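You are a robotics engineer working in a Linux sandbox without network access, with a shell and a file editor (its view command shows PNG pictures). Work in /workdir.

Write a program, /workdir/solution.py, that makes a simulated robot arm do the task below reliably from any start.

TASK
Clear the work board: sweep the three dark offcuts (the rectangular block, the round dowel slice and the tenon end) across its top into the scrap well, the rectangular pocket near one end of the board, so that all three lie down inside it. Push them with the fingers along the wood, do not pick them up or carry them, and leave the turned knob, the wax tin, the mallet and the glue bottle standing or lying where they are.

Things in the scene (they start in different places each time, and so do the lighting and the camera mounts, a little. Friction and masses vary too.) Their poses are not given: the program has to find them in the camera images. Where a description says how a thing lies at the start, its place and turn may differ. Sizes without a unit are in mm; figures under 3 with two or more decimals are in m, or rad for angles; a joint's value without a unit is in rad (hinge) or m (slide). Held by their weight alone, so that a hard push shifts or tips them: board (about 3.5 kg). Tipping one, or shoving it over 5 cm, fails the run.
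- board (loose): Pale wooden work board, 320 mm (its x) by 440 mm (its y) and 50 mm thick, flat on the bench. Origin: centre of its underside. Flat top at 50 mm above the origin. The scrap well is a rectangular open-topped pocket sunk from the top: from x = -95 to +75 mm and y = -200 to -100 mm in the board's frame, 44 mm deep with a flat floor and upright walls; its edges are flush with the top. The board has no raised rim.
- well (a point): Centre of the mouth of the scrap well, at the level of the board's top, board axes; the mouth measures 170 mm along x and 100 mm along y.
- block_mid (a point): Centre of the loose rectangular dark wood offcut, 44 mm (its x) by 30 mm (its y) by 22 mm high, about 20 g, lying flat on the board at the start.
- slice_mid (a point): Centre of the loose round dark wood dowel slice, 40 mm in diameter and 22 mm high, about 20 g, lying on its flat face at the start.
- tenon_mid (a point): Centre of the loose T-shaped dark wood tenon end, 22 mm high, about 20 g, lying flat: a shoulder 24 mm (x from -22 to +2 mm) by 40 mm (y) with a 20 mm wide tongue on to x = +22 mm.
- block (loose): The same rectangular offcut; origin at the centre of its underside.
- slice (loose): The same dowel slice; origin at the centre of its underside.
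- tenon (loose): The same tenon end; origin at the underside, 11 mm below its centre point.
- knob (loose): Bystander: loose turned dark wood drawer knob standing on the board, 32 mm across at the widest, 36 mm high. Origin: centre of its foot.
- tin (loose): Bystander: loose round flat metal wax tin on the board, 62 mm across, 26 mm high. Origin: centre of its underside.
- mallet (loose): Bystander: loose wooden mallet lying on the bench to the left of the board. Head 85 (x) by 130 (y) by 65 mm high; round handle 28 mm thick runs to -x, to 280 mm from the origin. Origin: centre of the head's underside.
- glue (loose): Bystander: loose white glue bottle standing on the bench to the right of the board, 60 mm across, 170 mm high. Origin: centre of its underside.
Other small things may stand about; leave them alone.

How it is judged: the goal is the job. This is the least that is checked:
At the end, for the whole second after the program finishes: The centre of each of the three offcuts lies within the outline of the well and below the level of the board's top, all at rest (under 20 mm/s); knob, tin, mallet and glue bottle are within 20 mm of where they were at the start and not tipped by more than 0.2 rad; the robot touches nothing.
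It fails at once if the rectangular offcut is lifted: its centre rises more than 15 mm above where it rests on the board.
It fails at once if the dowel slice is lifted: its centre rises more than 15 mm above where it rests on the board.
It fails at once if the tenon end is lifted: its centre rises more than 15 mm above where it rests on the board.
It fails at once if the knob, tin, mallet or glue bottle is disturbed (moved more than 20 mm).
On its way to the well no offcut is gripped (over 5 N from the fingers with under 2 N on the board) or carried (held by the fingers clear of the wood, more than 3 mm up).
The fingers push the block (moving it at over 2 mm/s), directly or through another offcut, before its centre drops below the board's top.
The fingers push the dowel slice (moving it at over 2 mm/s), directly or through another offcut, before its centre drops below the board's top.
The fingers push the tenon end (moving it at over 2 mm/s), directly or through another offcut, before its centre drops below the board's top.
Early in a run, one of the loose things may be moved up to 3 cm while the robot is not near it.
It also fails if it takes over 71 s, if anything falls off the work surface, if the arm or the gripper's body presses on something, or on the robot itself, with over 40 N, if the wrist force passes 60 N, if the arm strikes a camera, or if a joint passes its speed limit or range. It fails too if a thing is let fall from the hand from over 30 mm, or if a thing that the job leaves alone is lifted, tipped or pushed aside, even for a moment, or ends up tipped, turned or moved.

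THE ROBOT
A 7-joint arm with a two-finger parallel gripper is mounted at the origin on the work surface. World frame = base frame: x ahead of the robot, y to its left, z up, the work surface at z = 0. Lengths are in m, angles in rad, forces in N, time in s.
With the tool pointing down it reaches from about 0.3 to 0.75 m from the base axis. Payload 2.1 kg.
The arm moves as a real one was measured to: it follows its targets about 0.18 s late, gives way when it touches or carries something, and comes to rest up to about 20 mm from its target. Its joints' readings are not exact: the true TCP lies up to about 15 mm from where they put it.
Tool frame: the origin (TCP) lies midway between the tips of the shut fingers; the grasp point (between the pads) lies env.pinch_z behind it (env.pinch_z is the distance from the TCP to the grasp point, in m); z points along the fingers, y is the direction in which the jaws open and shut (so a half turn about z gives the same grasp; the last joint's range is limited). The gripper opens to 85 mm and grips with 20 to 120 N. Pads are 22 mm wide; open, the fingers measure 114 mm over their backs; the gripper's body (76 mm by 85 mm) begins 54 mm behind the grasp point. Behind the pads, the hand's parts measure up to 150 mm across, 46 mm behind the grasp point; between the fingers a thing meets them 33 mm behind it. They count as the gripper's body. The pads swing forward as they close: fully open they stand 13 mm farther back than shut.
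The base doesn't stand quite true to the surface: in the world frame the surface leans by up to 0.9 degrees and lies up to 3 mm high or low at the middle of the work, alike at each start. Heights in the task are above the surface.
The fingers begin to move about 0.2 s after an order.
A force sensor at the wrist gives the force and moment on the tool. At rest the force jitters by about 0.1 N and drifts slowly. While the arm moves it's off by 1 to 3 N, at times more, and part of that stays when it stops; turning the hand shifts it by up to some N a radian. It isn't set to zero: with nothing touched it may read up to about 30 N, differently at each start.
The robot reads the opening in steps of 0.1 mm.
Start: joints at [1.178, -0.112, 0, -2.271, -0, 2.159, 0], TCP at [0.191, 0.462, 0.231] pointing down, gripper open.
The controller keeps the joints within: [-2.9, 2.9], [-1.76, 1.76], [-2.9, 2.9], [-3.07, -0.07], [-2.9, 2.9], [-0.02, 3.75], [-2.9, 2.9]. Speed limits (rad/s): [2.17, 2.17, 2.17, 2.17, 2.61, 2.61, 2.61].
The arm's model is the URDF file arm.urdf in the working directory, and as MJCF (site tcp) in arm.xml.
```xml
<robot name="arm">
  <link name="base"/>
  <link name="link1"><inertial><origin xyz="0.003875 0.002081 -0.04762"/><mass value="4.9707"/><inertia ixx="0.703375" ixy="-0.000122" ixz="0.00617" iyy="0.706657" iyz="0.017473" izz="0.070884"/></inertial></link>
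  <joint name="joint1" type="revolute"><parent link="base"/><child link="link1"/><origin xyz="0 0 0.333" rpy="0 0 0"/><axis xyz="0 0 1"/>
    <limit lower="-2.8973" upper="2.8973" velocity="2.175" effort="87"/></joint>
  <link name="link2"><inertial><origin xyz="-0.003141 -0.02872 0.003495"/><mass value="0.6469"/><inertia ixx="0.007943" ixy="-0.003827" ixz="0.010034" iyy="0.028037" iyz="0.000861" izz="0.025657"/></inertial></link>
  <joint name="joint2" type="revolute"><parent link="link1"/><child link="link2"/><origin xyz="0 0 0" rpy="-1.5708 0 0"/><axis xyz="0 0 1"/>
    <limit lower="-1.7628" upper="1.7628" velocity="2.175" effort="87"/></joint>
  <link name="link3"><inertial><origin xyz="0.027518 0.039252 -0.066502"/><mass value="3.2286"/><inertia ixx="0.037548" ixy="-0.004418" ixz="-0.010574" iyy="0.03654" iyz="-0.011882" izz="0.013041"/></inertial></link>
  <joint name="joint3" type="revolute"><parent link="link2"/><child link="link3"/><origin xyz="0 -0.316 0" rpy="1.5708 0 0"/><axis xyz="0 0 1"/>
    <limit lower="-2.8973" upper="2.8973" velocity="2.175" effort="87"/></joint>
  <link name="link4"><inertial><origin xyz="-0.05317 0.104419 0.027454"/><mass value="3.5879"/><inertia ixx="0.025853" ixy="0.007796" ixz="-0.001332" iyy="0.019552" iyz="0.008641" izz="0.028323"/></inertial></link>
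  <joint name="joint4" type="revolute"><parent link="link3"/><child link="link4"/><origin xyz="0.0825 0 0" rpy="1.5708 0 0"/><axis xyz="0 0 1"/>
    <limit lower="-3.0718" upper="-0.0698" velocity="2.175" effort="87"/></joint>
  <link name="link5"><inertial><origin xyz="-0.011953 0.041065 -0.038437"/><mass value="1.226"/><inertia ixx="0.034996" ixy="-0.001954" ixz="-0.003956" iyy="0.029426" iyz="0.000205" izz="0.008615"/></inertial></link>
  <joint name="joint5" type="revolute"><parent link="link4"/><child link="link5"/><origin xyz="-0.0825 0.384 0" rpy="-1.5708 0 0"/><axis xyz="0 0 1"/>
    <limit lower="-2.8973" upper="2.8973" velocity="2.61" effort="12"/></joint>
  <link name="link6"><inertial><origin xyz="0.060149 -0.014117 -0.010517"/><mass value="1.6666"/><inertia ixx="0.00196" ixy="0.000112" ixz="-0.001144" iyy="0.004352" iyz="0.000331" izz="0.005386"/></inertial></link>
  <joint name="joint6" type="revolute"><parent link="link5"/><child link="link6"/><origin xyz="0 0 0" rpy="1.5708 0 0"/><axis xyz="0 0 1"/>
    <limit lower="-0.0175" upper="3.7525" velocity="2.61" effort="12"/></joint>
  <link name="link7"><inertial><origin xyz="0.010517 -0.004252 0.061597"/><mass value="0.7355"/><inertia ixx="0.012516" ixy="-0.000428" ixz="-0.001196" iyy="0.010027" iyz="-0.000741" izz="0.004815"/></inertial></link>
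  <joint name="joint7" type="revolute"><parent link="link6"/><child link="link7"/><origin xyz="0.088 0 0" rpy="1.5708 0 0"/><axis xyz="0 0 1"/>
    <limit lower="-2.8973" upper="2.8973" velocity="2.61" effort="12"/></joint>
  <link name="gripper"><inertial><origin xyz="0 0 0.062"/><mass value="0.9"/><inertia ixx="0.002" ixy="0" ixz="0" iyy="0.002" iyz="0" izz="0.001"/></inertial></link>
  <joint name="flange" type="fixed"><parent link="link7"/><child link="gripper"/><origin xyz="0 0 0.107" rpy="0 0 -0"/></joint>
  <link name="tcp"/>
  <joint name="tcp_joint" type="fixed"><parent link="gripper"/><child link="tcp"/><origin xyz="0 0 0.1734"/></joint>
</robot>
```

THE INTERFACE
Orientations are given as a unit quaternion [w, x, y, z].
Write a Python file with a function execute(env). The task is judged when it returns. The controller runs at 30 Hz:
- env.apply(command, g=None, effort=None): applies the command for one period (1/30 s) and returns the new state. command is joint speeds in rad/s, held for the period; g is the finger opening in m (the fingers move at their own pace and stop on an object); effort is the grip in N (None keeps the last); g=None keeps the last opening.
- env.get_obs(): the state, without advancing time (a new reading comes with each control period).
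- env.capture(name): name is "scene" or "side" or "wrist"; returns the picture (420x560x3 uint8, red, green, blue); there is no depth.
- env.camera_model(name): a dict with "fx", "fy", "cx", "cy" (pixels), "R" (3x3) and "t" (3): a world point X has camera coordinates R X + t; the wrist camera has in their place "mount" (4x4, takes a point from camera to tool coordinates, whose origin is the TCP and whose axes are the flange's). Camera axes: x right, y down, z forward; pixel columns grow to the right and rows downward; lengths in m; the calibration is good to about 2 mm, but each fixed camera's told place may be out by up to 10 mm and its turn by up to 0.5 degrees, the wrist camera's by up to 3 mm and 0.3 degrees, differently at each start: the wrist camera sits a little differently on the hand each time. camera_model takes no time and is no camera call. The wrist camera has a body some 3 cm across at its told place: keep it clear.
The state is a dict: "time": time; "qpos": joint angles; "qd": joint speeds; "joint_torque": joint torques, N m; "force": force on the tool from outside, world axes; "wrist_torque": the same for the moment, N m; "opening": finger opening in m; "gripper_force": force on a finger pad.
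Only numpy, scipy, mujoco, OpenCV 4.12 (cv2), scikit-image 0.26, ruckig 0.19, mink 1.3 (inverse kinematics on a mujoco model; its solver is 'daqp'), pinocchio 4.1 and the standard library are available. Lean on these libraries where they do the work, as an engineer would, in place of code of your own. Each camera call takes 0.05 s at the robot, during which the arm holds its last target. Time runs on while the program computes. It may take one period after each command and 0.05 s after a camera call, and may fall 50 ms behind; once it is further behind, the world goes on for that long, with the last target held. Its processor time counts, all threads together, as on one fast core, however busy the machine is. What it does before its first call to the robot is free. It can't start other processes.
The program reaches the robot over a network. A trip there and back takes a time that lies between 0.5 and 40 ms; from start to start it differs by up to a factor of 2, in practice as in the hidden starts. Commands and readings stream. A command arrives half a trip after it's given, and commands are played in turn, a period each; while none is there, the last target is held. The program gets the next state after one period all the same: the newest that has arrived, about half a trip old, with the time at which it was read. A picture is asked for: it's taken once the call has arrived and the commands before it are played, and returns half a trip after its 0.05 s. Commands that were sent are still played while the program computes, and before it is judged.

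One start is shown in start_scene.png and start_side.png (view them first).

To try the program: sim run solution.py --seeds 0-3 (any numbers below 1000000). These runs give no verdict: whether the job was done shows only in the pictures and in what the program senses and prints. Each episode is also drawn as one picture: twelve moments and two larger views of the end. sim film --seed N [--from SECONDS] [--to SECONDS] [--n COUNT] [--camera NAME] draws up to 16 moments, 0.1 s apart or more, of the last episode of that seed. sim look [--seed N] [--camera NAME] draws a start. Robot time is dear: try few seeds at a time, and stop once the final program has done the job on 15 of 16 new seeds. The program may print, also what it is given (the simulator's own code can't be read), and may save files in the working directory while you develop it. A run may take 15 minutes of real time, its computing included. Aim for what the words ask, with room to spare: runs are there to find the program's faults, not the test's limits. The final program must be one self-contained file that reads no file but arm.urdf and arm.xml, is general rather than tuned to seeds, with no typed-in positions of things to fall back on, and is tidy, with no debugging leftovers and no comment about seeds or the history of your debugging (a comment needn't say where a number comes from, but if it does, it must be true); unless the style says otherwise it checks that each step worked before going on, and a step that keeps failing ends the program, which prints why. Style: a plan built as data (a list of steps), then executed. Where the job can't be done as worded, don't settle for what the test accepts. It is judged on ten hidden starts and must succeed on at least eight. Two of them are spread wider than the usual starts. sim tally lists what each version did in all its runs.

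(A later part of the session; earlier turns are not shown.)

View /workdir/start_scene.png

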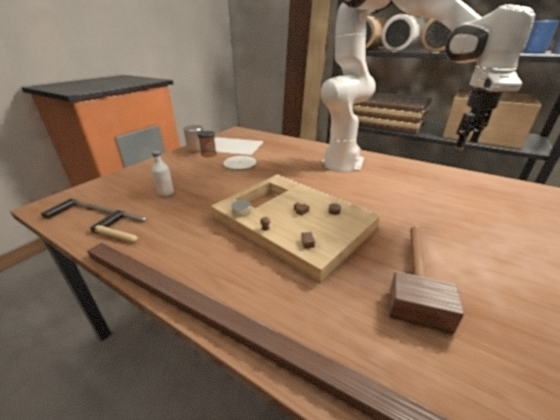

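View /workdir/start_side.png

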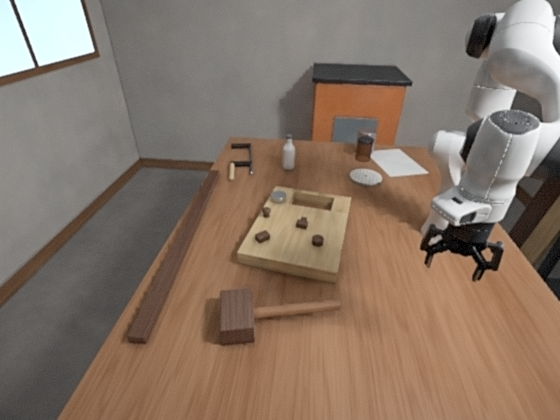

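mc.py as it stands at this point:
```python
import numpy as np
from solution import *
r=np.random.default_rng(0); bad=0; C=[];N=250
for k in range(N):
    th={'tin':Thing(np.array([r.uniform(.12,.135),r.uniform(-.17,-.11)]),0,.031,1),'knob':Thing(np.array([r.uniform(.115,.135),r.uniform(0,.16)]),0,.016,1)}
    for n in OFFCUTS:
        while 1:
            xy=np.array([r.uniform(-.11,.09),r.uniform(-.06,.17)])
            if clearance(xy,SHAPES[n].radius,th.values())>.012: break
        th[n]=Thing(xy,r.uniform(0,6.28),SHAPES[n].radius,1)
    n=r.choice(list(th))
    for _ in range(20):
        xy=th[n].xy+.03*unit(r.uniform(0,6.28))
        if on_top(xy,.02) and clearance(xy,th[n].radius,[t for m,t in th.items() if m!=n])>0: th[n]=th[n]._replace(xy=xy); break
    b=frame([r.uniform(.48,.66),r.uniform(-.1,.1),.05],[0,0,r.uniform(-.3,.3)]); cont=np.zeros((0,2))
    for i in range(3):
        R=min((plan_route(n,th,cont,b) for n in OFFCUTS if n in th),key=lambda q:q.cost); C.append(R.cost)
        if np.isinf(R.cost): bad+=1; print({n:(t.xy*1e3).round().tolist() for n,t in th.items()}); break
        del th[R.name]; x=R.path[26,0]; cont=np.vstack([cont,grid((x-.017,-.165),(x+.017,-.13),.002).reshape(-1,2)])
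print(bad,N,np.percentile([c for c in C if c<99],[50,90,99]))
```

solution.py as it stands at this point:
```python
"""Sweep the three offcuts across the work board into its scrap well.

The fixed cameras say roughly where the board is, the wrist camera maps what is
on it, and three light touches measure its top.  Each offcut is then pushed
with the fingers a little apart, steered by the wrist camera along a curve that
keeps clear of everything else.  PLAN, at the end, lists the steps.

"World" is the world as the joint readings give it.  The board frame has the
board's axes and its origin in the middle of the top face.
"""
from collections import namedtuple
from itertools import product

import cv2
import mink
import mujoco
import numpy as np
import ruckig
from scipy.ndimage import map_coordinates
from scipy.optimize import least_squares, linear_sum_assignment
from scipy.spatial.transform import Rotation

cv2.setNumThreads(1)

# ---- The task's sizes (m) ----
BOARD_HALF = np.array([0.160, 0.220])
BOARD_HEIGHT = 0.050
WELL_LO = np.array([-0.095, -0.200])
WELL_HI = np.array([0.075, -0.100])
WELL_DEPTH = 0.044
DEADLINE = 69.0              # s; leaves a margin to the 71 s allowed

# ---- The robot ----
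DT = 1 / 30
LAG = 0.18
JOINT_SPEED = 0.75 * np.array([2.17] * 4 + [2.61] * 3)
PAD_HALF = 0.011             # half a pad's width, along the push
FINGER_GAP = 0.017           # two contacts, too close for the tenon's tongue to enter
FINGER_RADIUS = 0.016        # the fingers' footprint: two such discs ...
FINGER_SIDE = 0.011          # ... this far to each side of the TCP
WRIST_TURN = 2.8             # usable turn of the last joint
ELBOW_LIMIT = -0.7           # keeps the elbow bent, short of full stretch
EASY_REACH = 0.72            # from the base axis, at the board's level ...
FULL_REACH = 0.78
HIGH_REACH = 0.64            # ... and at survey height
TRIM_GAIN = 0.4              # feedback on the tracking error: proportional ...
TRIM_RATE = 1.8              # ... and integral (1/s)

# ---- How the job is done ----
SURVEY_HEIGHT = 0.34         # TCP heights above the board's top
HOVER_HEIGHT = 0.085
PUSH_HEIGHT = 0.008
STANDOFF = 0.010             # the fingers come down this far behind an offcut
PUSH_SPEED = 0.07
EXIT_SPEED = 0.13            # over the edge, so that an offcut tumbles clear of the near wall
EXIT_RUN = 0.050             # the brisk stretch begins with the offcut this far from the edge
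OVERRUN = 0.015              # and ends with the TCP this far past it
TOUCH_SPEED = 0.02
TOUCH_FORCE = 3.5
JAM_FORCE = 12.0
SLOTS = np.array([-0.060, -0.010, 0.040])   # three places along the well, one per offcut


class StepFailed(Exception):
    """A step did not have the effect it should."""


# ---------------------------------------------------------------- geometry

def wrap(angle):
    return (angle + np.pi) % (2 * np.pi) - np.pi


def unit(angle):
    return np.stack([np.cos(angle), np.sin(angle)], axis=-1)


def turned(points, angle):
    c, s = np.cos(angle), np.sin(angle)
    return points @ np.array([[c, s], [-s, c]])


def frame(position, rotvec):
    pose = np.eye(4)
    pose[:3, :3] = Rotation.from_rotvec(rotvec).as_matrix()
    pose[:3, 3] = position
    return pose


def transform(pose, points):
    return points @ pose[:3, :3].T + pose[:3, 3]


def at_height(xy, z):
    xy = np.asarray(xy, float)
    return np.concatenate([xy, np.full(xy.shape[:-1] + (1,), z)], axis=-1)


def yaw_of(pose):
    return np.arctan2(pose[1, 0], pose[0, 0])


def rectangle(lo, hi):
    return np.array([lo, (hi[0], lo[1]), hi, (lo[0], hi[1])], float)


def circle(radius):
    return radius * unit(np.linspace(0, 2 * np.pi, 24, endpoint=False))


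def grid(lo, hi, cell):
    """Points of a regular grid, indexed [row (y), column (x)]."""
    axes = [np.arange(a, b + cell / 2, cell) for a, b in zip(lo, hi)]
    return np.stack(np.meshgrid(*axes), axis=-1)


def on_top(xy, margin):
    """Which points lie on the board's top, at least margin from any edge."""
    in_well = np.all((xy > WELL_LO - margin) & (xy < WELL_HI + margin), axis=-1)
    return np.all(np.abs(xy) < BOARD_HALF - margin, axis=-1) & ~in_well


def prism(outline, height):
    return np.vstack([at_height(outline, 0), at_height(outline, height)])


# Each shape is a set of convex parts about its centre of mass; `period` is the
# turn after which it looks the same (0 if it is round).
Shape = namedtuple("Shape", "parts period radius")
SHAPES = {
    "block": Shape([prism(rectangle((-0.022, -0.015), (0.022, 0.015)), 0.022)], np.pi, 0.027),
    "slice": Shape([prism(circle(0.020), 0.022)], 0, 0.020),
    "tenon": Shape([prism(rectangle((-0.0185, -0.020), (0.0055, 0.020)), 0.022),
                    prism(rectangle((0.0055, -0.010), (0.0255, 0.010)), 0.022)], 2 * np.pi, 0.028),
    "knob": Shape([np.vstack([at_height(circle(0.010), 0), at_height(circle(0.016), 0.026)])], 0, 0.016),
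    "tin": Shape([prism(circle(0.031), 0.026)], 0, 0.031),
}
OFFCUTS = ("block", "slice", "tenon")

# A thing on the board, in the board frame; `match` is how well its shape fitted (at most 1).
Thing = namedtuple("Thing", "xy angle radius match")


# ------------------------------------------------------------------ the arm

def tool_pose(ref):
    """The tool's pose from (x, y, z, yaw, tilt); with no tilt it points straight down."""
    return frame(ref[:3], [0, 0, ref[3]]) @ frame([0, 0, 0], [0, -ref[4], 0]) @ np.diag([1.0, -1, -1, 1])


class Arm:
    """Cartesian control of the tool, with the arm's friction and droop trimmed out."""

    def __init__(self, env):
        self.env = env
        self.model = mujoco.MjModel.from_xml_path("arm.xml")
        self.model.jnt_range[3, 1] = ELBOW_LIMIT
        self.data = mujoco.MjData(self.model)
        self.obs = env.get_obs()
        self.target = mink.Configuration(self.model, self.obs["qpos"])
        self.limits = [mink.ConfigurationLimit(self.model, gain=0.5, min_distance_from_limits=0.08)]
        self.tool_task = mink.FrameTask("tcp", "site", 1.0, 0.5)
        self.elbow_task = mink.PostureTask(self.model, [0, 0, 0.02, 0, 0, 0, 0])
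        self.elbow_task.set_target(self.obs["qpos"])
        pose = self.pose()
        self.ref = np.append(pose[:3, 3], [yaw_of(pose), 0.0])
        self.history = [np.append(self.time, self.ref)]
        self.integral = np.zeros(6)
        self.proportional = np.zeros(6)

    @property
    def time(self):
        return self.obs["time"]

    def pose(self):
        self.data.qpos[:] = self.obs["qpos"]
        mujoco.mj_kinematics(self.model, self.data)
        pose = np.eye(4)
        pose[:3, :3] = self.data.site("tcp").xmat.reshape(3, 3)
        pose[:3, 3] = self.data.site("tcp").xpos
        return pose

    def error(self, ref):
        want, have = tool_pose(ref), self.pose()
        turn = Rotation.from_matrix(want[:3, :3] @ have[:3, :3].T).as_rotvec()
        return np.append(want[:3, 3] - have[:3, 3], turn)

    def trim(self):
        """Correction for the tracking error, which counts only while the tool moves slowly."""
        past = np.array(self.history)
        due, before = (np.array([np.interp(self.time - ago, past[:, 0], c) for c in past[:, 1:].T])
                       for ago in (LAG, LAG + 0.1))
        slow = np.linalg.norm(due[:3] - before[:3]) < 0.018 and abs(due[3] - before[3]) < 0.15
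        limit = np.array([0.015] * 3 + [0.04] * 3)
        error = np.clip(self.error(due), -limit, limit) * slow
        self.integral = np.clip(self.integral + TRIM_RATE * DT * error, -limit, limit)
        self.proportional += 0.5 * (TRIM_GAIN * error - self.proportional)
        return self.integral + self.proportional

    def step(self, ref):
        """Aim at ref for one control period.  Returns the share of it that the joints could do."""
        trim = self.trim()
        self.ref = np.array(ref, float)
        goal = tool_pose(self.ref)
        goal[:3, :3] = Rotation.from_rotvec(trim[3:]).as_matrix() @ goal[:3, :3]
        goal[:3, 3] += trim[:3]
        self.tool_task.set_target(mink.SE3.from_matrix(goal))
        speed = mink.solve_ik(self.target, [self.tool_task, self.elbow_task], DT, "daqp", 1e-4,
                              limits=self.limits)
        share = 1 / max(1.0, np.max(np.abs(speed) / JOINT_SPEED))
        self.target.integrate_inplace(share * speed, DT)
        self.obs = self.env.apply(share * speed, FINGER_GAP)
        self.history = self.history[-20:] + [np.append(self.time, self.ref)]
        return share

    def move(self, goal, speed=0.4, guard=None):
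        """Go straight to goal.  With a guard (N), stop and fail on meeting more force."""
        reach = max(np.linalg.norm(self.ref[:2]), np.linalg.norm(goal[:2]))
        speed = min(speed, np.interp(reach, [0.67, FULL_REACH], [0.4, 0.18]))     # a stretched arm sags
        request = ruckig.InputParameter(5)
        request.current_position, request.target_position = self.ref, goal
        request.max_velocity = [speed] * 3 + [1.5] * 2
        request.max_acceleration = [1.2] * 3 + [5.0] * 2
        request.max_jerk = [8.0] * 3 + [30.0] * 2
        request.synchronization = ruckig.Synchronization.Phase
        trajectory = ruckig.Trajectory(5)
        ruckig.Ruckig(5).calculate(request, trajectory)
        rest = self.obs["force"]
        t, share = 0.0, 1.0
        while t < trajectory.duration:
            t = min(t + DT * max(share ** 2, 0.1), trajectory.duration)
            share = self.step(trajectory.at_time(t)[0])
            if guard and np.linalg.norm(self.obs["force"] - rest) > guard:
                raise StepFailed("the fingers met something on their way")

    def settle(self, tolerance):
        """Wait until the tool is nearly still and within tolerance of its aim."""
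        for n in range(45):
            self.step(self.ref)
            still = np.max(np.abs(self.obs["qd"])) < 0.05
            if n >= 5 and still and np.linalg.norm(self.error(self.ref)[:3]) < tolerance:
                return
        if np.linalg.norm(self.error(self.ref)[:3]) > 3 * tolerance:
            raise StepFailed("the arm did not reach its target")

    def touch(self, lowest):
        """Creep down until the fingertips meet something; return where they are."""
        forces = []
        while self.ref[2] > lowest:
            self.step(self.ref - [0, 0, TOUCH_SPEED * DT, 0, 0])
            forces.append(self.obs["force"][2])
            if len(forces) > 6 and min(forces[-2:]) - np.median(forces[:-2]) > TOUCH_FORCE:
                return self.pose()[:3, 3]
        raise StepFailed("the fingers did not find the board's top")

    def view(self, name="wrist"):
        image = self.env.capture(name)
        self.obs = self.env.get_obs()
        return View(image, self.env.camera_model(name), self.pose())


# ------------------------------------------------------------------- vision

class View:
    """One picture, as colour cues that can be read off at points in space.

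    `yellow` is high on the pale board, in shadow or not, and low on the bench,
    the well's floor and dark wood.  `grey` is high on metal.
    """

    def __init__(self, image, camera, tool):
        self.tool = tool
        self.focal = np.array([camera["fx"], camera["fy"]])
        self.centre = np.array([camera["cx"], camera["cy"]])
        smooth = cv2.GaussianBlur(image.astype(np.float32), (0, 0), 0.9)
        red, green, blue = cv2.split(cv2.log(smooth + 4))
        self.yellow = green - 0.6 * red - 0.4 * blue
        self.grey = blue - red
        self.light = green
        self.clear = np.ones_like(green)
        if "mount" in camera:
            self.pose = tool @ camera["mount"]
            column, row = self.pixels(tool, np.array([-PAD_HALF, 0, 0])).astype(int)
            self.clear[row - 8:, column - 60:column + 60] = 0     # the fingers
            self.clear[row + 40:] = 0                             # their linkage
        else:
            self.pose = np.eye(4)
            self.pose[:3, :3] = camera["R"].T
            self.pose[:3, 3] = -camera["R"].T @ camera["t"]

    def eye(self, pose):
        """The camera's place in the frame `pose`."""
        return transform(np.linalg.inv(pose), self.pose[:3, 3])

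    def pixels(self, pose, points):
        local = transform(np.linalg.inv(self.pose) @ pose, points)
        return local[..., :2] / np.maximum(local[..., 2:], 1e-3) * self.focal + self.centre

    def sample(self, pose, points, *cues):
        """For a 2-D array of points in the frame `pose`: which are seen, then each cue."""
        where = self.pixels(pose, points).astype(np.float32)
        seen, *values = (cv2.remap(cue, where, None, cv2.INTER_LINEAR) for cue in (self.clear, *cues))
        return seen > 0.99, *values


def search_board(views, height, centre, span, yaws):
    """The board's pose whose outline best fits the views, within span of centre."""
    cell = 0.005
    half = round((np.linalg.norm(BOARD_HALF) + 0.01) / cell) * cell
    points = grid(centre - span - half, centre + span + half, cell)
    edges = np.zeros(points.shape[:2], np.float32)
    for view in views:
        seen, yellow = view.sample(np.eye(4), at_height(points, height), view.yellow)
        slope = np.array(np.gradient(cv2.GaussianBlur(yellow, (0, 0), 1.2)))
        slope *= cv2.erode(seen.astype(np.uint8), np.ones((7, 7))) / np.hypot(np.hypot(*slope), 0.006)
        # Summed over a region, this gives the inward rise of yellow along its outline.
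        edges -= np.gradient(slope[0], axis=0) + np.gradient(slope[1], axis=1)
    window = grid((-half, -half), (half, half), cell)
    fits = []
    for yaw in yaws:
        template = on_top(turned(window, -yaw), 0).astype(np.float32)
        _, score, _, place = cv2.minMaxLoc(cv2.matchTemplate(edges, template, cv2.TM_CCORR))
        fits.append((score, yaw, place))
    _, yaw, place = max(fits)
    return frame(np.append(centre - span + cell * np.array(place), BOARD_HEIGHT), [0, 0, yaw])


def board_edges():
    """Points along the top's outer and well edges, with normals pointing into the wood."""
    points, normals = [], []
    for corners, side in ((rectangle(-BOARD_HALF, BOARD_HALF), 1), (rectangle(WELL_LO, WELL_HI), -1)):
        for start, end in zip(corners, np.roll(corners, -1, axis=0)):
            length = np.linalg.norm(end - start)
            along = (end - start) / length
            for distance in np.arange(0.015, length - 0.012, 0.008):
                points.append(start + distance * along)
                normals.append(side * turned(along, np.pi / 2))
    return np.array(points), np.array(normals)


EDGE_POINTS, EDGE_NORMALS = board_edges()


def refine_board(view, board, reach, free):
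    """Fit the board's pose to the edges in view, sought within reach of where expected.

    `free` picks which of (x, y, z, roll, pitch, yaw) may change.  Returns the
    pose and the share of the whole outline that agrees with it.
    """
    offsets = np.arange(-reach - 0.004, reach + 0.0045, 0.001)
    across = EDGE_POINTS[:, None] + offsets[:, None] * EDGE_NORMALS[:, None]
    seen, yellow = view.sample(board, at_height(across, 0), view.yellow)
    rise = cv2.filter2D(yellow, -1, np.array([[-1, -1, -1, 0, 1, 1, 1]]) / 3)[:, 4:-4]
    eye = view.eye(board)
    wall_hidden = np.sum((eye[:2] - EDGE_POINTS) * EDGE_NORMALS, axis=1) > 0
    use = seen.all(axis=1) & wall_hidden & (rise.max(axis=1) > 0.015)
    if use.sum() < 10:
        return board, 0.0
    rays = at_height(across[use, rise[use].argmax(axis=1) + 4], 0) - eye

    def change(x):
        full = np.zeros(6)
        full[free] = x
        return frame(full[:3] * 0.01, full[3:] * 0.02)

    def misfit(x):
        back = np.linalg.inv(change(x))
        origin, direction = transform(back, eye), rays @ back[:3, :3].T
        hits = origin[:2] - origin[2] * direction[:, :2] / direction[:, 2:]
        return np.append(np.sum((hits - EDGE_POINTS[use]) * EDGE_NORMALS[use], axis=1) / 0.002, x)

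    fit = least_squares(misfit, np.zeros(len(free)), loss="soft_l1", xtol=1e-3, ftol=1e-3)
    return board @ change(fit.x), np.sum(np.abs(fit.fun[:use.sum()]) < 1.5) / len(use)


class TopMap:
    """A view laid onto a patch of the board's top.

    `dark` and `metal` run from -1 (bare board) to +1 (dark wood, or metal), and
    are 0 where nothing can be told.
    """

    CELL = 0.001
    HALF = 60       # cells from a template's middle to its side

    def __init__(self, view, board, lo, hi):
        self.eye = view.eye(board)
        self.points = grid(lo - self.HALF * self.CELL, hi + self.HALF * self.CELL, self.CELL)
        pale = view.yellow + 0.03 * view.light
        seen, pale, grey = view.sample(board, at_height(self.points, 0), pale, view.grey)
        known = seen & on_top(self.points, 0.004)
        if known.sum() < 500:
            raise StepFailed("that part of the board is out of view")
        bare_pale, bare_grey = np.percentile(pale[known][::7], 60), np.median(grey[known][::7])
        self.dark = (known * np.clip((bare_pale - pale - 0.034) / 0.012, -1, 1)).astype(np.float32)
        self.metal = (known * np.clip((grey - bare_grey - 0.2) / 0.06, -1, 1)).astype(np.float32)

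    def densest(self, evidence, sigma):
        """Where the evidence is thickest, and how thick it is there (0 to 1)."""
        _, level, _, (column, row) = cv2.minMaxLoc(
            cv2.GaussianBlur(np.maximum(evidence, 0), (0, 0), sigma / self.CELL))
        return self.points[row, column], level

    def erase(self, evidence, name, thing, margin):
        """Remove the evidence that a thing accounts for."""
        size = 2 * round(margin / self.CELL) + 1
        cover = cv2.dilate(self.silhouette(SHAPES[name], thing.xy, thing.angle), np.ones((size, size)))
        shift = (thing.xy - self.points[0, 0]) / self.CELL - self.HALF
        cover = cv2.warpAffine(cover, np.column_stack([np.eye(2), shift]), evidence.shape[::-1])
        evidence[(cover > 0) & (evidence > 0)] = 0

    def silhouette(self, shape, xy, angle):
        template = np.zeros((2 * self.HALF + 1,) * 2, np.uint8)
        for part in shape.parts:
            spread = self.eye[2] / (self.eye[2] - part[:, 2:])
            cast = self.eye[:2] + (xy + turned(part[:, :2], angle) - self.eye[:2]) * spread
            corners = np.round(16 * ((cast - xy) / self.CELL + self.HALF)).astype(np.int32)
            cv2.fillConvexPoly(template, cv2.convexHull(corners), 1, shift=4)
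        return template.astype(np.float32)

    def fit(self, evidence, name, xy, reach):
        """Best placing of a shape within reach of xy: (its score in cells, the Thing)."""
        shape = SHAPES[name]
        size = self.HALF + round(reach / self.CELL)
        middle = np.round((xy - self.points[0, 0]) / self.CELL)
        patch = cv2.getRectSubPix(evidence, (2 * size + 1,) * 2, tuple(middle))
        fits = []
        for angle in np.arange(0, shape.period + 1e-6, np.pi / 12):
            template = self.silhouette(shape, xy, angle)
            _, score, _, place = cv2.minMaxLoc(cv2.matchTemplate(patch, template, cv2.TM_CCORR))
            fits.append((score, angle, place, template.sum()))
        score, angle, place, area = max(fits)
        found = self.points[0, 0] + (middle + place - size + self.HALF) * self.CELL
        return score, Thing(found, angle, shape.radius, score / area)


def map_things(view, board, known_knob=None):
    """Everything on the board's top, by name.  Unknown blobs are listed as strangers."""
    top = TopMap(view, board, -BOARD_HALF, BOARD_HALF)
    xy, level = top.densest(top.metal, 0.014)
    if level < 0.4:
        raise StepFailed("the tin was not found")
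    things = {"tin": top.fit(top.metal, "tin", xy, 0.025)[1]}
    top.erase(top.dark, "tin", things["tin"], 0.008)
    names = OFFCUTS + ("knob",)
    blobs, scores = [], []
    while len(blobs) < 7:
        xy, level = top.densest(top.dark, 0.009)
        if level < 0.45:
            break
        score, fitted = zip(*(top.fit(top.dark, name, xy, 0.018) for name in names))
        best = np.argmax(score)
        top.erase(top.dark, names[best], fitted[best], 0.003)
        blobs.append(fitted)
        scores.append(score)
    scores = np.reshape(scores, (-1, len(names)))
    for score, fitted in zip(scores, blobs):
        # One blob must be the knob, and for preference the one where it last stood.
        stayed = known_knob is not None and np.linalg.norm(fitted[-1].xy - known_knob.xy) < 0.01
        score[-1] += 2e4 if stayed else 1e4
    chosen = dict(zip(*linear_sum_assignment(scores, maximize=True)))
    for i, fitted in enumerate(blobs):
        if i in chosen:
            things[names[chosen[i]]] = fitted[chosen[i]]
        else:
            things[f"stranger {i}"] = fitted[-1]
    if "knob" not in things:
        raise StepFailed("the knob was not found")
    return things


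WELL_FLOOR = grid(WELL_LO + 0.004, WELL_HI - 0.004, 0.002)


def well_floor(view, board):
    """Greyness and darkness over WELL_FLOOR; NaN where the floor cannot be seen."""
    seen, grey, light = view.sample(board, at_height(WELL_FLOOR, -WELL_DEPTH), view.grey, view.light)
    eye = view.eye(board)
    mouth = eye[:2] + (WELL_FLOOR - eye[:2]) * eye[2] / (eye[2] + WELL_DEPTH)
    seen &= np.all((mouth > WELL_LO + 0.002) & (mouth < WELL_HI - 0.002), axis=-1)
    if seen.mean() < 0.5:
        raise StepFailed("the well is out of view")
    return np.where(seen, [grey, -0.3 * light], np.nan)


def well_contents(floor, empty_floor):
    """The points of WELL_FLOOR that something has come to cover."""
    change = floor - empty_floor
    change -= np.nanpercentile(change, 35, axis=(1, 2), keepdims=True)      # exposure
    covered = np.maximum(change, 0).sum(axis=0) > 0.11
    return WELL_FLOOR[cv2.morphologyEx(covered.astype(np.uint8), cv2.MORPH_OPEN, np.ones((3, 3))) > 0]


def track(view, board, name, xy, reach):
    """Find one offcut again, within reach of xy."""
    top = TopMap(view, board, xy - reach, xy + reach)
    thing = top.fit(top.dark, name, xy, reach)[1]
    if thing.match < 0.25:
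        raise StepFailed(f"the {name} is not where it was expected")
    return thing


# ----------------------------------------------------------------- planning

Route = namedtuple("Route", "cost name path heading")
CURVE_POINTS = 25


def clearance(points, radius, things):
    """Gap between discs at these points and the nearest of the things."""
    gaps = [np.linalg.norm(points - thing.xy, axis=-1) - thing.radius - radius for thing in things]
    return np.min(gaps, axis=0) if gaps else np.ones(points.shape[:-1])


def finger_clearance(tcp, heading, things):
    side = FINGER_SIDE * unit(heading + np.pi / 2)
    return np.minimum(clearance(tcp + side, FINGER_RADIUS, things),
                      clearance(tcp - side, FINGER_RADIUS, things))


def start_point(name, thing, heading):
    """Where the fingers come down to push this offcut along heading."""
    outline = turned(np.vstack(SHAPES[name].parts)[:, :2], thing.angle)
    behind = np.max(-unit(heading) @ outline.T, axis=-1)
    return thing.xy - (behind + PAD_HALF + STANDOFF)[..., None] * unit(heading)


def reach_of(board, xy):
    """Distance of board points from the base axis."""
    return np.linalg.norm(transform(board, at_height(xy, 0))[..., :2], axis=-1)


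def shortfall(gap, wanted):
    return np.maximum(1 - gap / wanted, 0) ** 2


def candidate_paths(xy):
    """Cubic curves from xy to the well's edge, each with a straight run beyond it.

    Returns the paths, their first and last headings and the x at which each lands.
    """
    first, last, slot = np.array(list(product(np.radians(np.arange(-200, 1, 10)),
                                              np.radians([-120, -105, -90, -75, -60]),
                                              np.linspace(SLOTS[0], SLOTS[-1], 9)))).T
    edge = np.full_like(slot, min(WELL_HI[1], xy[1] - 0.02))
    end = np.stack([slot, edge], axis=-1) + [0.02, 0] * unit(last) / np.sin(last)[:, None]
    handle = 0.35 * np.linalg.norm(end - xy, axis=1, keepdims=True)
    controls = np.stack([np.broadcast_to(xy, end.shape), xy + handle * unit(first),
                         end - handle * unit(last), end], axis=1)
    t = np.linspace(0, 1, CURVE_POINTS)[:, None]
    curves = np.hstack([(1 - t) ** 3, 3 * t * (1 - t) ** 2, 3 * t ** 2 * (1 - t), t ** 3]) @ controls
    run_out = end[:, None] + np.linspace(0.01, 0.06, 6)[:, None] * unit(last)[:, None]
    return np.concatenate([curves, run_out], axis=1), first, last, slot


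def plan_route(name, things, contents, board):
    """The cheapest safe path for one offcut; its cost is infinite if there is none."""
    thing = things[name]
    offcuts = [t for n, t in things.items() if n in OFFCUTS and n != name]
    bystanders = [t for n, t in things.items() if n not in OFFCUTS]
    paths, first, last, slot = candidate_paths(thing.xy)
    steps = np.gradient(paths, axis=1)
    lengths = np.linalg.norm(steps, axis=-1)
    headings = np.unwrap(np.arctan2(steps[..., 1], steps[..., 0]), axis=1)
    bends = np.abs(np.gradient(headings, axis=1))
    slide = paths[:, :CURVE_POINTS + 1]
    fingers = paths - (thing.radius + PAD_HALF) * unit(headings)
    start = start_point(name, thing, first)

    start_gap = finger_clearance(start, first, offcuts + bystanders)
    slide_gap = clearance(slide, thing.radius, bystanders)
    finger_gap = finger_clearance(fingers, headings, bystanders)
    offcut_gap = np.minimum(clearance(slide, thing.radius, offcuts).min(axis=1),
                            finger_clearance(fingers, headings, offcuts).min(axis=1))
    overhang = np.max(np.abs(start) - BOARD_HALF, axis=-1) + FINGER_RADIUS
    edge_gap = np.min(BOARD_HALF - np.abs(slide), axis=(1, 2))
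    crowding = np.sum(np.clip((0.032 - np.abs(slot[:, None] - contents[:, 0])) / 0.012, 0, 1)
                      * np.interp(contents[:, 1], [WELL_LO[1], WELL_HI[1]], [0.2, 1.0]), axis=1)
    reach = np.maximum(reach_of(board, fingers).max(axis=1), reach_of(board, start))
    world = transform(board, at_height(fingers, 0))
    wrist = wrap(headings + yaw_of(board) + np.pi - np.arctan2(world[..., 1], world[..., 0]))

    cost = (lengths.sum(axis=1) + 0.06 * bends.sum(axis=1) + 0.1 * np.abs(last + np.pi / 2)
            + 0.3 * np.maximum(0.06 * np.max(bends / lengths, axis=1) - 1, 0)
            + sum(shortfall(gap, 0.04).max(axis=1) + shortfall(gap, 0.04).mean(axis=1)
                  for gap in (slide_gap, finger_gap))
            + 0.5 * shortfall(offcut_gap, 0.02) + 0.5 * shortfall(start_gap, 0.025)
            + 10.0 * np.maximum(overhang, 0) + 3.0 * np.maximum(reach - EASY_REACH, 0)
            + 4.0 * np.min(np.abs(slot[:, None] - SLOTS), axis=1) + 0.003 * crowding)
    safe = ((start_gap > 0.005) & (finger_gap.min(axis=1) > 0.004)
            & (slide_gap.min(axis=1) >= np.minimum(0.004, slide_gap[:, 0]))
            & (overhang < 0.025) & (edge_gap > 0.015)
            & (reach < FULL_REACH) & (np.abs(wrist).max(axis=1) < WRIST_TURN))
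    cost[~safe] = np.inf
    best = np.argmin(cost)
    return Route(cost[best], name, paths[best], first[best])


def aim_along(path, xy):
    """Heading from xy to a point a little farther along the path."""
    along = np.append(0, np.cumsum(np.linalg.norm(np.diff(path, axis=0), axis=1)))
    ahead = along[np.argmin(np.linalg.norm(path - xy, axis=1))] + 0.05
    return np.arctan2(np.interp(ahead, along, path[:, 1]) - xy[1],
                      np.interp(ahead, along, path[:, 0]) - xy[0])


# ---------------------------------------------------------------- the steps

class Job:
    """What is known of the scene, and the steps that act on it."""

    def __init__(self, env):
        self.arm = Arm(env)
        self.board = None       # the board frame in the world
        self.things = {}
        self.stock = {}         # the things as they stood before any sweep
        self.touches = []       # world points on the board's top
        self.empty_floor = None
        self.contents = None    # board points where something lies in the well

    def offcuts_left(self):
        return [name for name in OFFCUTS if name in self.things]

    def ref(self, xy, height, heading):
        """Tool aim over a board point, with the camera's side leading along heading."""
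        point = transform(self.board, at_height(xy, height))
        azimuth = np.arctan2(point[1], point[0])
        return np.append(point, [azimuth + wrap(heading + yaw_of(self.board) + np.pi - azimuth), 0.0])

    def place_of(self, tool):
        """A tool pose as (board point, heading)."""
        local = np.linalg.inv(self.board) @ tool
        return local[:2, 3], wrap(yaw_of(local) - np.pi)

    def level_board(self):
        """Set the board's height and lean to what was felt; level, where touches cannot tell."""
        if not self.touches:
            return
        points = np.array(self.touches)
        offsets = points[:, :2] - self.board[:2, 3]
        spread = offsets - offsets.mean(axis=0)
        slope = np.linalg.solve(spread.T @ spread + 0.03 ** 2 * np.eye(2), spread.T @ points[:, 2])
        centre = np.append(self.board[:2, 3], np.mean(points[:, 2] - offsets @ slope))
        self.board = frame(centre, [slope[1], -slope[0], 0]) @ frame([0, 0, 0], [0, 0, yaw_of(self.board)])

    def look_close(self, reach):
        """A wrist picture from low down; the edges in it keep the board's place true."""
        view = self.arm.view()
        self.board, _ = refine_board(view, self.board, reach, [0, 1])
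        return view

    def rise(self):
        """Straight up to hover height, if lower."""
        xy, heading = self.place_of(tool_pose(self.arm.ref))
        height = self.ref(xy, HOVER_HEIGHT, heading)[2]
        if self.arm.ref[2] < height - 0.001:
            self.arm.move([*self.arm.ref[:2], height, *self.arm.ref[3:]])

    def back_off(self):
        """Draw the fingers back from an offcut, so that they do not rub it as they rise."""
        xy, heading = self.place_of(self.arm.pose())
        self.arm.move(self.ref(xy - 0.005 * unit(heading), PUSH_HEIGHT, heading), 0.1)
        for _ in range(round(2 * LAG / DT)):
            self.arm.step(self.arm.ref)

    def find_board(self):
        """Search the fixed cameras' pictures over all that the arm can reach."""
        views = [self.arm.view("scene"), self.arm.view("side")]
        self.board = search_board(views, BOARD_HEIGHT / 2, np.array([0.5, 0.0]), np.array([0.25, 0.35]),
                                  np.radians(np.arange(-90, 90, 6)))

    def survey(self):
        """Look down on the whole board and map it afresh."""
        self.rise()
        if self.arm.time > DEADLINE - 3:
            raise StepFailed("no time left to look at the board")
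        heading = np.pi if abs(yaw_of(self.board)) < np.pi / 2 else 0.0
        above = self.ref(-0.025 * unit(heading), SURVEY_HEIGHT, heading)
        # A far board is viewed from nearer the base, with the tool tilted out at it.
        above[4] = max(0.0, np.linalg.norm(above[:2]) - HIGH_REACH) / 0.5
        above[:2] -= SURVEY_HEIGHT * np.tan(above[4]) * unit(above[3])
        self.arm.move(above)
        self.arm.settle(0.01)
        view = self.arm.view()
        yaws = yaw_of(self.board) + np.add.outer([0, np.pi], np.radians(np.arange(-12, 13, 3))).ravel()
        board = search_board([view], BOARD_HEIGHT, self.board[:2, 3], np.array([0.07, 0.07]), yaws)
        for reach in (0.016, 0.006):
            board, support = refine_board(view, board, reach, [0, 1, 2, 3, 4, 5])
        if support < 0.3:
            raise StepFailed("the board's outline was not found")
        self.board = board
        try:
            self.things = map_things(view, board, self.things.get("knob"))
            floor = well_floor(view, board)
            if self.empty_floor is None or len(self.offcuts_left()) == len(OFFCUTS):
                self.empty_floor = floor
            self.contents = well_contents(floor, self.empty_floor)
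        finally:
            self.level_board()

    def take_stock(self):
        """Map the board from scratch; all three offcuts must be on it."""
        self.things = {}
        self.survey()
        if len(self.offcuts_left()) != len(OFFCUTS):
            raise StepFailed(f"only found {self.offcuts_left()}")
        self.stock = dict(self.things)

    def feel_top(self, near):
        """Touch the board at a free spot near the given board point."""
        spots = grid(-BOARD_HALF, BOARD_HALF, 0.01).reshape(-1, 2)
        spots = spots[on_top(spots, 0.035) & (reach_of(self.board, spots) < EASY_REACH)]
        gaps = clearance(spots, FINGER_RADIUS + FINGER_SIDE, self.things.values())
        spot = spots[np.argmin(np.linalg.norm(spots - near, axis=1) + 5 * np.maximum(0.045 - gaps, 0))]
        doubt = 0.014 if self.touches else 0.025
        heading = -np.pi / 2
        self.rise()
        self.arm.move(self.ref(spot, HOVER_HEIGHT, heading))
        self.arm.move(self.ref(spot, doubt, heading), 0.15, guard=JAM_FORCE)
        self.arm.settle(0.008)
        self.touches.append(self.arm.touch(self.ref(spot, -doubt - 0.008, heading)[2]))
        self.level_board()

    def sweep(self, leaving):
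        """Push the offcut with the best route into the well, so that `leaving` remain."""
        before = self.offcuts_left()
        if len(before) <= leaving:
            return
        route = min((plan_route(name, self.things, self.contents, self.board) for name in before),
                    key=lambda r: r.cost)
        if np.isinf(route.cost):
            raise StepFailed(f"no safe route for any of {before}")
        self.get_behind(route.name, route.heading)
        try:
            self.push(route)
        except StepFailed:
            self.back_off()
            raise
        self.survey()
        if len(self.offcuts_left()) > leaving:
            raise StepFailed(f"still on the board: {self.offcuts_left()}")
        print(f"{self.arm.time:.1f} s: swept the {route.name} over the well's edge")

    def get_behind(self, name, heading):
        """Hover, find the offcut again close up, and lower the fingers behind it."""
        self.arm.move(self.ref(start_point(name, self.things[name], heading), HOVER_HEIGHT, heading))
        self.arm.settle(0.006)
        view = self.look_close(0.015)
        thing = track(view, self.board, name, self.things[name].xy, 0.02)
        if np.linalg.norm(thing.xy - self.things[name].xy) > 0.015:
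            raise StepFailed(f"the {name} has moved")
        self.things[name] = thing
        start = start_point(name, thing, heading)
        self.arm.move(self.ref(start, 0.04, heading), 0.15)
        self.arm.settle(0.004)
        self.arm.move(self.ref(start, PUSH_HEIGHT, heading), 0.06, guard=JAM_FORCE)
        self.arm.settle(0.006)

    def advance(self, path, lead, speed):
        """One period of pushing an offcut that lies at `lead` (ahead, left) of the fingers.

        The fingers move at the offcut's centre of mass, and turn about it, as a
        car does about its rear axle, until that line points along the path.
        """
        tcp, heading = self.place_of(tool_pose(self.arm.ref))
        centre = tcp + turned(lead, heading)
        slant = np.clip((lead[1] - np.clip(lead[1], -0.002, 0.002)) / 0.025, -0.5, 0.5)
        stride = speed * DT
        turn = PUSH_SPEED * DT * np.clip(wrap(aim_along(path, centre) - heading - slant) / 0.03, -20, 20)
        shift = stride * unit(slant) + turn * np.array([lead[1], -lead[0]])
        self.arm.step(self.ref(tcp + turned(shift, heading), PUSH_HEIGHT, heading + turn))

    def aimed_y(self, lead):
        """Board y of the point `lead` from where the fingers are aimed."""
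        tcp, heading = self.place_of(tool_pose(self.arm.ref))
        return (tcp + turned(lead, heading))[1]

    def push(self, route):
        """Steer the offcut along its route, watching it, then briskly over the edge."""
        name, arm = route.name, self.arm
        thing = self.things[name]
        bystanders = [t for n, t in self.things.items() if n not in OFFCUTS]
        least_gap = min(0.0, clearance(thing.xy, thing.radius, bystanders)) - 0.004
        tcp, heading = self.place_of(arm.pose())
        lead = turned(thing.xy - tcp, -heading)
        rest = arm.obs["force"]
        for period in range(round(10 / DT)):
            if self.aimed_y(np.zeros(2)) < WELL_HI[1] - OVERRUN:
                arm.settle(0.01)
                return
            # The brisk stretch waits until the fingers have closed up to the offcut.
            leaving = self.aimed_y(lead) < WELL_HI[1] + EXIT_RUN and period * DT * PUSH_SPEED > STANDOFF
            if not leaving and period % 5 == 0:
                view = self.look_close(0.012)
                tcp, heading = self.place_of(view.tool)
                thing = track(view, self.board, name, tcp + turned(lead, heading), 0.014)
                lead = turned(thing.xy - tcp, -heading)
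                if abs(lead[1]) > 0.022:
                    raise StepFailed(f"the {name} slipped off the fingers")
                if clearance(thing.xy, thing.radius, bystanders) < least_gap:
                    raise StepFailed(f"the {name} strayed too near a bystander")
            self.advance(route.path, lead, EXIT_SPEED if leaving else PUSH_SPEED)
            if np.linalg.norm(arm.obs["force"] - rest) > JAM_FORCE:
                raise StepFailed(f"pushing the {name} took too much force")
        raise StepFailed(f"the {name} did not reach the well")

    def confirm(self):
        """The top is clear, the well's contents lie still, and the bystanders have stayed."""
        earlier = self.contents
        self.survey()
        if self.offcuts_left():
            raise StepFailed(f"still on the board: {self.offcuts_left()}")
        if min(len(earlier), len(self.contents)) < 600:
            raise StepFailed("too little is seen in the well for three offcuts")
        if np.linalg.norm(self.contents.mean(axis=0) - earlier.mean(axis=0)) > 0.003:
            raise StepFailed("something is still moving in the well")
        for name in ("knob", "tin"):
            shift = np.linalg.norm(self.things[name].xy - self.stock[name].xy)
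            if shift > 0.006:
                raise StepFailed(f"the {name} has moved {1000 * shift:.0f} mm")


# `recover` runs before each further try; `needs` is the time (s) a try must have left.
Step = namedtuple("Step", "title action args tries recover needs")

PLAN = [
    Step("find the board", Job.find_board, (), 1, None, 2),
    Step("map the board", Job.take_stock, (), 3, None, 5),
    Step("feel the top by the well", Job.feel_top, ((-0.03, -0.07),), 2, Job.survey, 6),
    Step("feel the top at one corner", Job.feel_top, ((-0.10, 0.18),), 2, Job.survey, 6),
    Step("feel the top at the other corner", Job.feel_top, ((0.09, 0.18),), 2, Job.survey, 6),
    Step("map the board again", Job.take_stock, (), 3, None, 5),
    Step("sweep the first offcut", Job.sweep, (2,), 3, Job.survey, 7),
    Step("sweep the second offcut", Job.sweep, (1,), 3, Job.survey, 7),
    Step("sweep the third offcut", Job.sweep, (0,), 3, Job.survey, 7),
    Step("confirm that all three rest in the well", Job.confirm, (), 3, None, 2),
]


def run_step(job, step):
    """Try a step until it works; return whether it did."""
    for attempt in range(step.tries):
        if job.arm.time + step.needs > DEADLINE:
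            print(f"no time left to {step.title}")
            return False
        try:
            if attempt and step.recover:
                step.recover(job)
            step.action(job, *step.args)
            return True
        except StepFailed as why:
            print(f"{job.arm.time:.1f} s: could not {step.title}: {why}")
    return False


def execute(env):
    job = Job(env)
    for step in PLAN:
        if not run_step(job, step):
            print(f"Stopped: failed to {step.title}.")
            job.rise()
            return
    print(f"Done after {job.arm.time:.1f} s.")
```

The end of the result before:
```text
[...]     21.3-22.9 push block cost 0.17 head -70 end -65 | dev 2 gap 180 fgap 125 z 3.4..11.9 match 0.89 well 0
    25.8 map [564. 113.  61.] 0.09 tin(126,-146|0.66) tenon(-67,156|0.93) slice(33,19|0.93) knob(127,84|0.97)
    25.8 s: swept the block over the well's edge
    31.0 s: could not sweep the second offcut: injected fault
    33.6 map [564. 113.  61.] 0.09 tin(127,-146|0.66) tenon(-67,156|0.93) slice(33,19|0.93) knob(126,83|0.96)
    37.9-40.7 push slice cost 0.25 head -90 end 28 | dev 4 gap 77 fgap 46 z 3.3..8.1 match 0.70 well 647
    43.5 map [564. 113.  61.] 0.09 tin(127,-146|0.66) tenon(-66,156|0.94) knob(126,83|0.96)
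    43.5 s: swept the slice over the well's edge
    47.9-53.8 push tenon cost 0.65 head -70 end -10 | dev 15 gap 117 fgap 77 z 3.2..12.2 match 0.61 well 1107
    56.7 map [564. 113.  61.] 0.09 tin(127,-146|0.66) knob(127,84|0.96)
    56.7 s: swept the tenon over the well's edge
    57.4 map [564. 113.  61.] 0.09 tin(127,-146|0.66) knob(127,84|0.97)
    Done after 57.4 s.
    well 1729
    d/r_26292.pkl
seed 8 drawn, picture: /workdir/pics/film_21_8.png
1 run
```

```bash
cd /workdir; python - <<'E'
s=open('solution.py').read()
def rep(a,b,n=1):
    global s
    assert s.count(a)==n,(a,s.count(a)); s=s.replace(a,b)
rep("from scipy.ndimage import map_coordinates\n","")
rep("def start_point(",'''def finger_overhang(tcp, heading):
    """How far the fingers stand out past the board's outline, where bench things may lie."""
    side = FINGER_SIDE * np.abs(unit(heading + np.pi / 2))
    return np.max(np.abs(tcp) + side + FINGER_RADIUS - BOARD_HALF, axis=-1)


def start_point(''')
rep("overhang = np.max(np.abs(start) - BOARD_HALF, axis=-1) + FINGER_RADIUS","overhang = np.maximum(finger_overhang(start, first), finger_overhang(fingers, headings).max(axis=1))")
open('solution.py','w').write(s)
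m=open('mc.py').read().replace("r.uniform(-.11,.09),r.uniform(-.06,.17)","r.uniform(-.105,.08),r.uniform(-.055,.175)")
open('mc.py','w').write(m)
E
python -m pyflakes solution.py; python mc.py; sed -n 350,600p solution.py
```

```text
{'tin': [134.0, -129.0], 'knob': [127.0, 46.0], 'block': [106.0, 8.0]}
{'tin': [132.0, -153.0], 'knob': [124.0, 45.0], 'tenon': [84.0, 24.0]}
{'tin': [124.0, -112.0], 'knob': [124.0, 88.0], 'slice': [74.0, -78.0]}
{'tin': [128.0, -132.0], 'knob': [116.0, 1.0], 'slice': [77.0, -5.0]}
4 250 [0.3015855  0.59757576 1.69750072]
    across = EDGE_POINTS[:, None] + offsets[:, None] * EDGE_NORMALS[:, None]
    seen, yellow = view.sample(board, at_height(across, 0), view.yellow)
    rise = cv2.filter2D(yellow, -1, np.array([[-1, -1, -1, 0, 1, 1, 1]]) / 3)[:, 4:-4]
    eye = view.eye(board)
    wall_hidden = np.sum((eye[:2] - EDGE_POINTS) * EDGE_NORMALS, axis=1) > 0
    use = seen.all(axis=1) & wall_hidden & (rise.max(axis=1) > 0.015)
    if use.sum() < 10:
        return board, 0.0
    rays = at_height(across[use, rise[use].argmax(axis=1) + 4], 0) - eye

    def change(x):
        full = np.zeros(6)
        full[free] = x
        return frame(full[:3] * 0.01, full[3:] * 0.02)

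    def misfit(x):
        back = np.linalg.inv(change(x))
        origin, direction = transform(back, eye), rays @ back[:3, :3].T
        hits = origin[:2] - origin[2] * direction[:, :2] / direction[:, 2:]
        return np.append(np.sum((hits - EDGE_POINTS[use]) * EDGE_NORMALS[use], axis=1) / 0.002, x)

    fit = least_squares(misfit, np.zeros(len(free)), loss="soft_l1", xtol=1e-3, ftol=1e-3)
    return board @ change(fit.x), np.sum(np.abs(fit.fun[:use.sum()]) < 1.5) / len(use)


class TopMap:
    """A view laid onto a patch of the board's top.

    `dark` and `metal` run from -1 (bare board) to +1 (dark wood, or metal), and
    are 0 where nothing can be told.
    """

    CELL = 0.001
    HALF = 60       # cells from a template's middle to its side

    def __init__(self, view, board, lo, hi):
        self.eye = view.eye(board)
        self.points = grid(lo - self.HALF * self.CELL, hi + self.HALF * self.CELL, self.CELL)
        pale = view.yellow + 0.03 * view.light
        seen, pale, grey = view.sample(board, at_height(self.points, 0), pale, view.grey)
        known = seen & on_top(self.points, 0.004)
        if known.sum() < 500:
            raise StepFailed("that part of the board is out of view")
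        bare_pale, bare_grey = np.percentile(pale[known][::7], 60), np.median(grey[known][::7])
        self.dark = (known * np.clip((bare_pale - pale - 0.034) / 0.012, -1, 1)).astype(np.float32)
        self.metal = (known * np.clip((grey - bare_grey - 0.2) / 0.06, -1, 1)).astype(np.float32)

    def densest(self, evidence, sigma):
        """Where the evidence is thickest, and how thick it is there (0 to 1)."""
        _, level, _, (column, row) = cv2.minMaxLoc(
            cv2.GaussianBlur(np.maximum(evidence, 0), (0, 0), sigma / self.CELL))
        return self.points[row, column], level

    def erase(self, evidence, name, thing, margin):
        """Remove the evidence that a thing accounts for."""
        size = 2 * round(margin / self.CELL) + 1
        cover = cv2.dilate(self.silhouette(SHAPES[name], thing.xy, thing.angle), np.ones((size, size)))
        shift = (thing.xy - self.points[0, 0]) / self.CELL - self.HALF
        cover = cv2.warpAffine(cover, np.column_stack([np.eye(2), shift]), evidence.shape[::-1])
        evidence[(cover > 0) & (evidence > 0)] = 0

    def silhouette(self, shape, xy, angle):
        template = np.zeros((2 * self.HALF + 1,) * 2, np.uint8)
        for part in shape.parts:
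            spread = self.eye[2] / (self.eye[2] - part[:, 2:])
            cast = self.eye[:2] + (xy + turned(part[:, :2], angle) - self.eye[:2]) * spread
            corners = np.round(16 * ((cast - xy) / self.CELL + self.HALF)).astype(np.int32)
            cv2.fillConvexPoly(template, cv2.convexHull(corners), 1, shift=4)
        return template.astype(np.float32)

    def fit(self, evidence, name, xy, reach):
        """Best placing of a shape within reach of xy: (its score in cells, the Thing)."""
        shape = SHAPES[name]
        size = self.HALF + round(reach / self.CELL)
        middle = np.round((xy - self.points[0, 0]) / self.CELL)
        patch = cv2.getRectSubPix(evidence, (2 * size + 1,) * 2, tuple(middle))
        fits = []
        for angle in np.arange(0, shape.period + 1e-6, np.pi / 12):
            template = self.silhouette(shape, xy, angle)
            _, score, _, place = cv2.minMaxLoc(cv2.matchTemplate(patch, template, cv2.TM_CCORR))
            fits.append((score, angle, place, template.sum()))
        score, angle, place, area = max(fits)
        found = self.points[0, 0] + (middle + place - size + self.HALF) * self.CELL
        return score, Thing(found, angle, shape.radius, score / area)


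def map_things(view, board, known_knob=None):
    """Everything on the board's top, by name.  Unknown blobs are listed as strangers."""
    top = TopMap(view, board, -BOARD_HALF, BOARD_HALF)
    xy, level = top.densest(top.metal, 0.014)
    if level < 0.4:
        raise StepFailed("the tin was not found")
    things = {"tin": top.fit(top.metal, "tin", xy, 0.025)[1]}
    top.erase(top.dark, "tin", things["tin"], 0.008)
    names = OFFCUTS + ("knob",)
    blobs, scores = [], []
    while len(blobs) < 7:
        xy, level = top.densest(top.dark, 0.009)
        if level < 0.45:
            break
        score, fitted = zip(*(top.fit(top.dark, name, xy, 0.018) for name in names))
        best = np.argmax(score)
        top.erase(top.dark, names[best], fitted[best], 0.003)
        blobs.append(fitted)
        scores.append(score)
    scores = np.reshape(scores, (-1, len(names)))
    for score, fitted in zip(scores, blobs):
        # One blob must be the knob, and for preference the one where it last stood.
        stayed = known_knob is not None and np.linalg.norm(fitted[-1].xy - known_knob.xy) < 0.01
        score[-1] += 2e4 if stayed else 1e4
    chosen = dict(zip(*linear_sum_assignment(scores, maximize=True)))
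    for i, fitted in enumerate(blobs):
        if i in chosen:
            things[names[chosen[i]]] = fitted[chosen[i]]
        else:
            things[f"stranger {i}"] = fitted[-1]
    if "knob" not in things:
        raise StepFailed("the knob was not found")
    return things


WELL_FLOOR = grid(WELL_LO + 0.004, WELL_HI - 0.004, 0.002)


def well_floor(view, board):
    """Greyness and darkness over WELL_FLOOR; NaN where the floor cannot be seen."""
    seen, grey, light = view.sample(board, at_height(WELL_FLOOR, -WELL_DEPTH), view.grey, view.light)
    eye = view.eye(board)
    mouth = eye[:2] + (WELL_FLOOR - eye[:2]) * eye[2] / (eye[2] + WELL_DEPTH)
    seen &= np.all((mouth > WELL_LO + 0.002) & (mouth < WELL_HI - 0.002), axis=-1)
    if seen.mean() < 0.5:
        raise StepFailed("the well is out of view")
    return np.where(seen, [grey, -0.3 * light], np.nan)


def well_contents(floor, empty_floor):
    """The points of WELL_FLOOR that something has come to cover."""
    change = floor - empty_floor
    change -= np.nanpercentile(change, 35, axis=(1, 2), keepdims=True)      # exposure
    covered = np.maximum(change, 0).sum(axis=0) > 0.11
    return WELL_FLOOR[cv2.morphologyEx(covered.astype(np.uint8), cv2.MORPH_OPEN, np.ones((3, 3))) > 0]


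def track(view, board, name, xy, reach):
    """Find one offcut again, within reach of xy."""
    top = TopMap(view, board, xy - reach, xy + reach)
    thing = top.fit(top.dark, name, xy, reach)[1]
    if thing.match < 0.25:
        raise StepFailed(f"the {name} is not where it was expected")
    return thing


# ----------------------------------------------------------------- planning

Route = namedtuple("Route", "cost name path heading")
CURVE_POINTS = 25


def clearance(points, radius, things):
    """Gap between discs at these points and the nearest of the things."""
    gaps = [np.linalg.norm(points - thing.xy, axis=-1) - thing.radius - radius for thing in things]
    return np.min(gaps, axis=0) if gaps else np.ones(points.shape[:-1])


def finger_clearance(tcp, heading, things):
    side = FINGER_SIDE * unit(heading + np.pi / 2)
    return np.minimum(clearance(tcp + side, FINGER_RADIUS, things),
                      clearance(tcp - side, FINGER_RADIUS, things))


def finger_overhang(tcp, heading):
    """How far the fingers stand out past the board's outline, where bench things may lie."""
    side = FINGER_SIDE * np.abs(unit(heading + np.pi / 2))
    return np.max(np.abs(tcp) + side + FINGER_RADIUS - BOARD_HALF, axis=-1)


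def start_point(name, thing, heading):
    """Where the fingers come down to push this offcut along heading."""
    outline = turned(np.vstack(SHAPES[name].parts)[:, :2], thing.angle)
    behind = np.max(-unit(heading) @ outline.T, axis=-1)
    return thing.xy - (behind + PAD_HALF + STANDOFF)[..., None] * unit(heading)


def reach_of(board, xy):
    """Distance of board points from the base axis."""
    return np.linalg.norm(transform(board, at_height(xy, 0))[..., :2], axis=-1)


def shortfall(gap, wanted):
    return np.maximum(1 - gap / wanted, 0) ** 2


def candidate_paths(xy):
    """Cubic curves from xy to the well's edge, each with a straight run beyond it.

    Returns the paths, their first and last headings and the x at which each lands.
    """
    first, last, slot = np.array(list(product(np.radians(np.arange(-200, 1, 10)),
                                              np.radians([-120, -105, -90, -75, -60]),
                                              np.linspace(SLOTS[0], SLOTS[-1], 9)))).T
    edge = np.full_like(slot, min(WELL_HI[1], xy[1] - 0.02))
    end = np.stack([slot, edge], axis=-1) + [0.02, 0] * unit(last) / np.sin(last)[:, None]
    handle = 0.35 * np.linalg.norm(end - xy, axis=1, keepdims=True)
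    controls = np.stack([np.broadcast_to(xy, end.shape), xy + handle * unit(first),
                         end - handle * unit(last), end], axis=1)
    t = np.linspace(0, 1, CURVE_POINTS)[:, None]
    curves = np.hstack([(1 - t) ** 3, 3 * t * (1 - t) ** 2, 3 * t ** 2 * (1 - t), t ** 3]) @ controls
    run_out = end[:, None] + np.linspace(0.01, 0.06, 6)[:, None] * unit(last)[:, None]
    return np.concatenate([curves, run_out], axis=1), first, last, slot


def plan_route(name, things, contents, board):
    """The cheapest safe path for one offcut; its cost is infinite if there is none."""
    thing = things[name]
    offcuts = [t for n, t in things.items() if n in OFFCUTS and n != name]
    bystanders = [t for n, t in things.items() if n not in OFFCUTS]
    paths, first, last, slot = candidate_paths(thing.xy)
    steps = np.gradient(paths, axis=1)
    lengths = np.linalg.norm(steps, axis=-1)
    headings = np.unwrap(np.arctan2(steps[..., 1], steps[..., 0]), axis=1)
    bends = np.abs(np.gradient(headings, axis=1))
    slide = paths[:, :CURVE_POINTS + 1]
    fingers = paths - (thing.radius + PAD_HALF) * unit(headings)
    start = start_point(name, thing, first)

    start_gap = finger_clearance(start, first, offcuts + bystanders)
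    slide_gap = clearance(slide, thing.radius, bystanders)
    finger_gap = finger_clearance(fingers, headings, bystanders)
    offcut_gap = np.minimum(clearance(slide, thing.radius, offcuts).min(axis=1),
                            finger_clearance(fingers, headings, offcuts).min(axis=1))
    overhang = np.maximum(finger_overhang(start, first), finger_overhang(fingers, headings).max(axis=1))
    edge_gap = np.min(BOARD_HALF - np.abs(slide), axis=(1, 2))
    crowding = np.sum(np.clip((0.032 - np.abs(slot[:, None] - contents[:, 0])) / 0.012, 0, 1)
                      * np.interp(contents[:, 1], [WELL_LO[1], WELL_HI[1]], [0.2, 1.0]), axis=1)
    reach = np.maximum(reach_of(board, fingers).max(axis=1), reach_of(board, start))
    world = transform(board, at_height(fingers, 0))
    wrist = wrap(headings + yaw_of(board) + np.pi - np.arctan2(world[..., 1], world[..., 0]))

    cost = (lengths.sum(axis=1) + 0.06 * bends.sum(axis=1) + 0.1 * np.abs(last + np.pi / 2)
            + 0.3 * np.maximum(0.06 * np.max(bends / lengths, axis=1) - 1, 0)
            + sum(shortfall(gap, 0.04).max(axis=1) + shortfall(gap, 0.04).mean(axis=1)
                  for gap in (slide_gap, finger_gap))
            + 0.5 * shortfall(offcut_gap, 0.02) + 0.5 * shortfall(start_gap, 0.025)
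            + 10.0 * np.maximum(overhang, 0) + 3.0 * np.maximum(reach - EASY_REACH, 0)
            + 4.0 * np.min(np.abs(slot[:, None] - SLOTS), axis=1) + 0.003 * crowding)
    safe = ((start_gap > 0.005) & (finger_gap.min(axis=1) > 0.004)
            & (slide_gap.min(axis=1) >= np.minimum(0.004, slide_gap[:, 0]))
            & (overhang < 0.025) & (edge_gap > 0.015)
            & (reach < FULL_REACH) & (np.abs(wrist).max(axis=1) < WRIST_TURN))
    cost[~safe] = np.inf
    best = np.argmin(cost)
```

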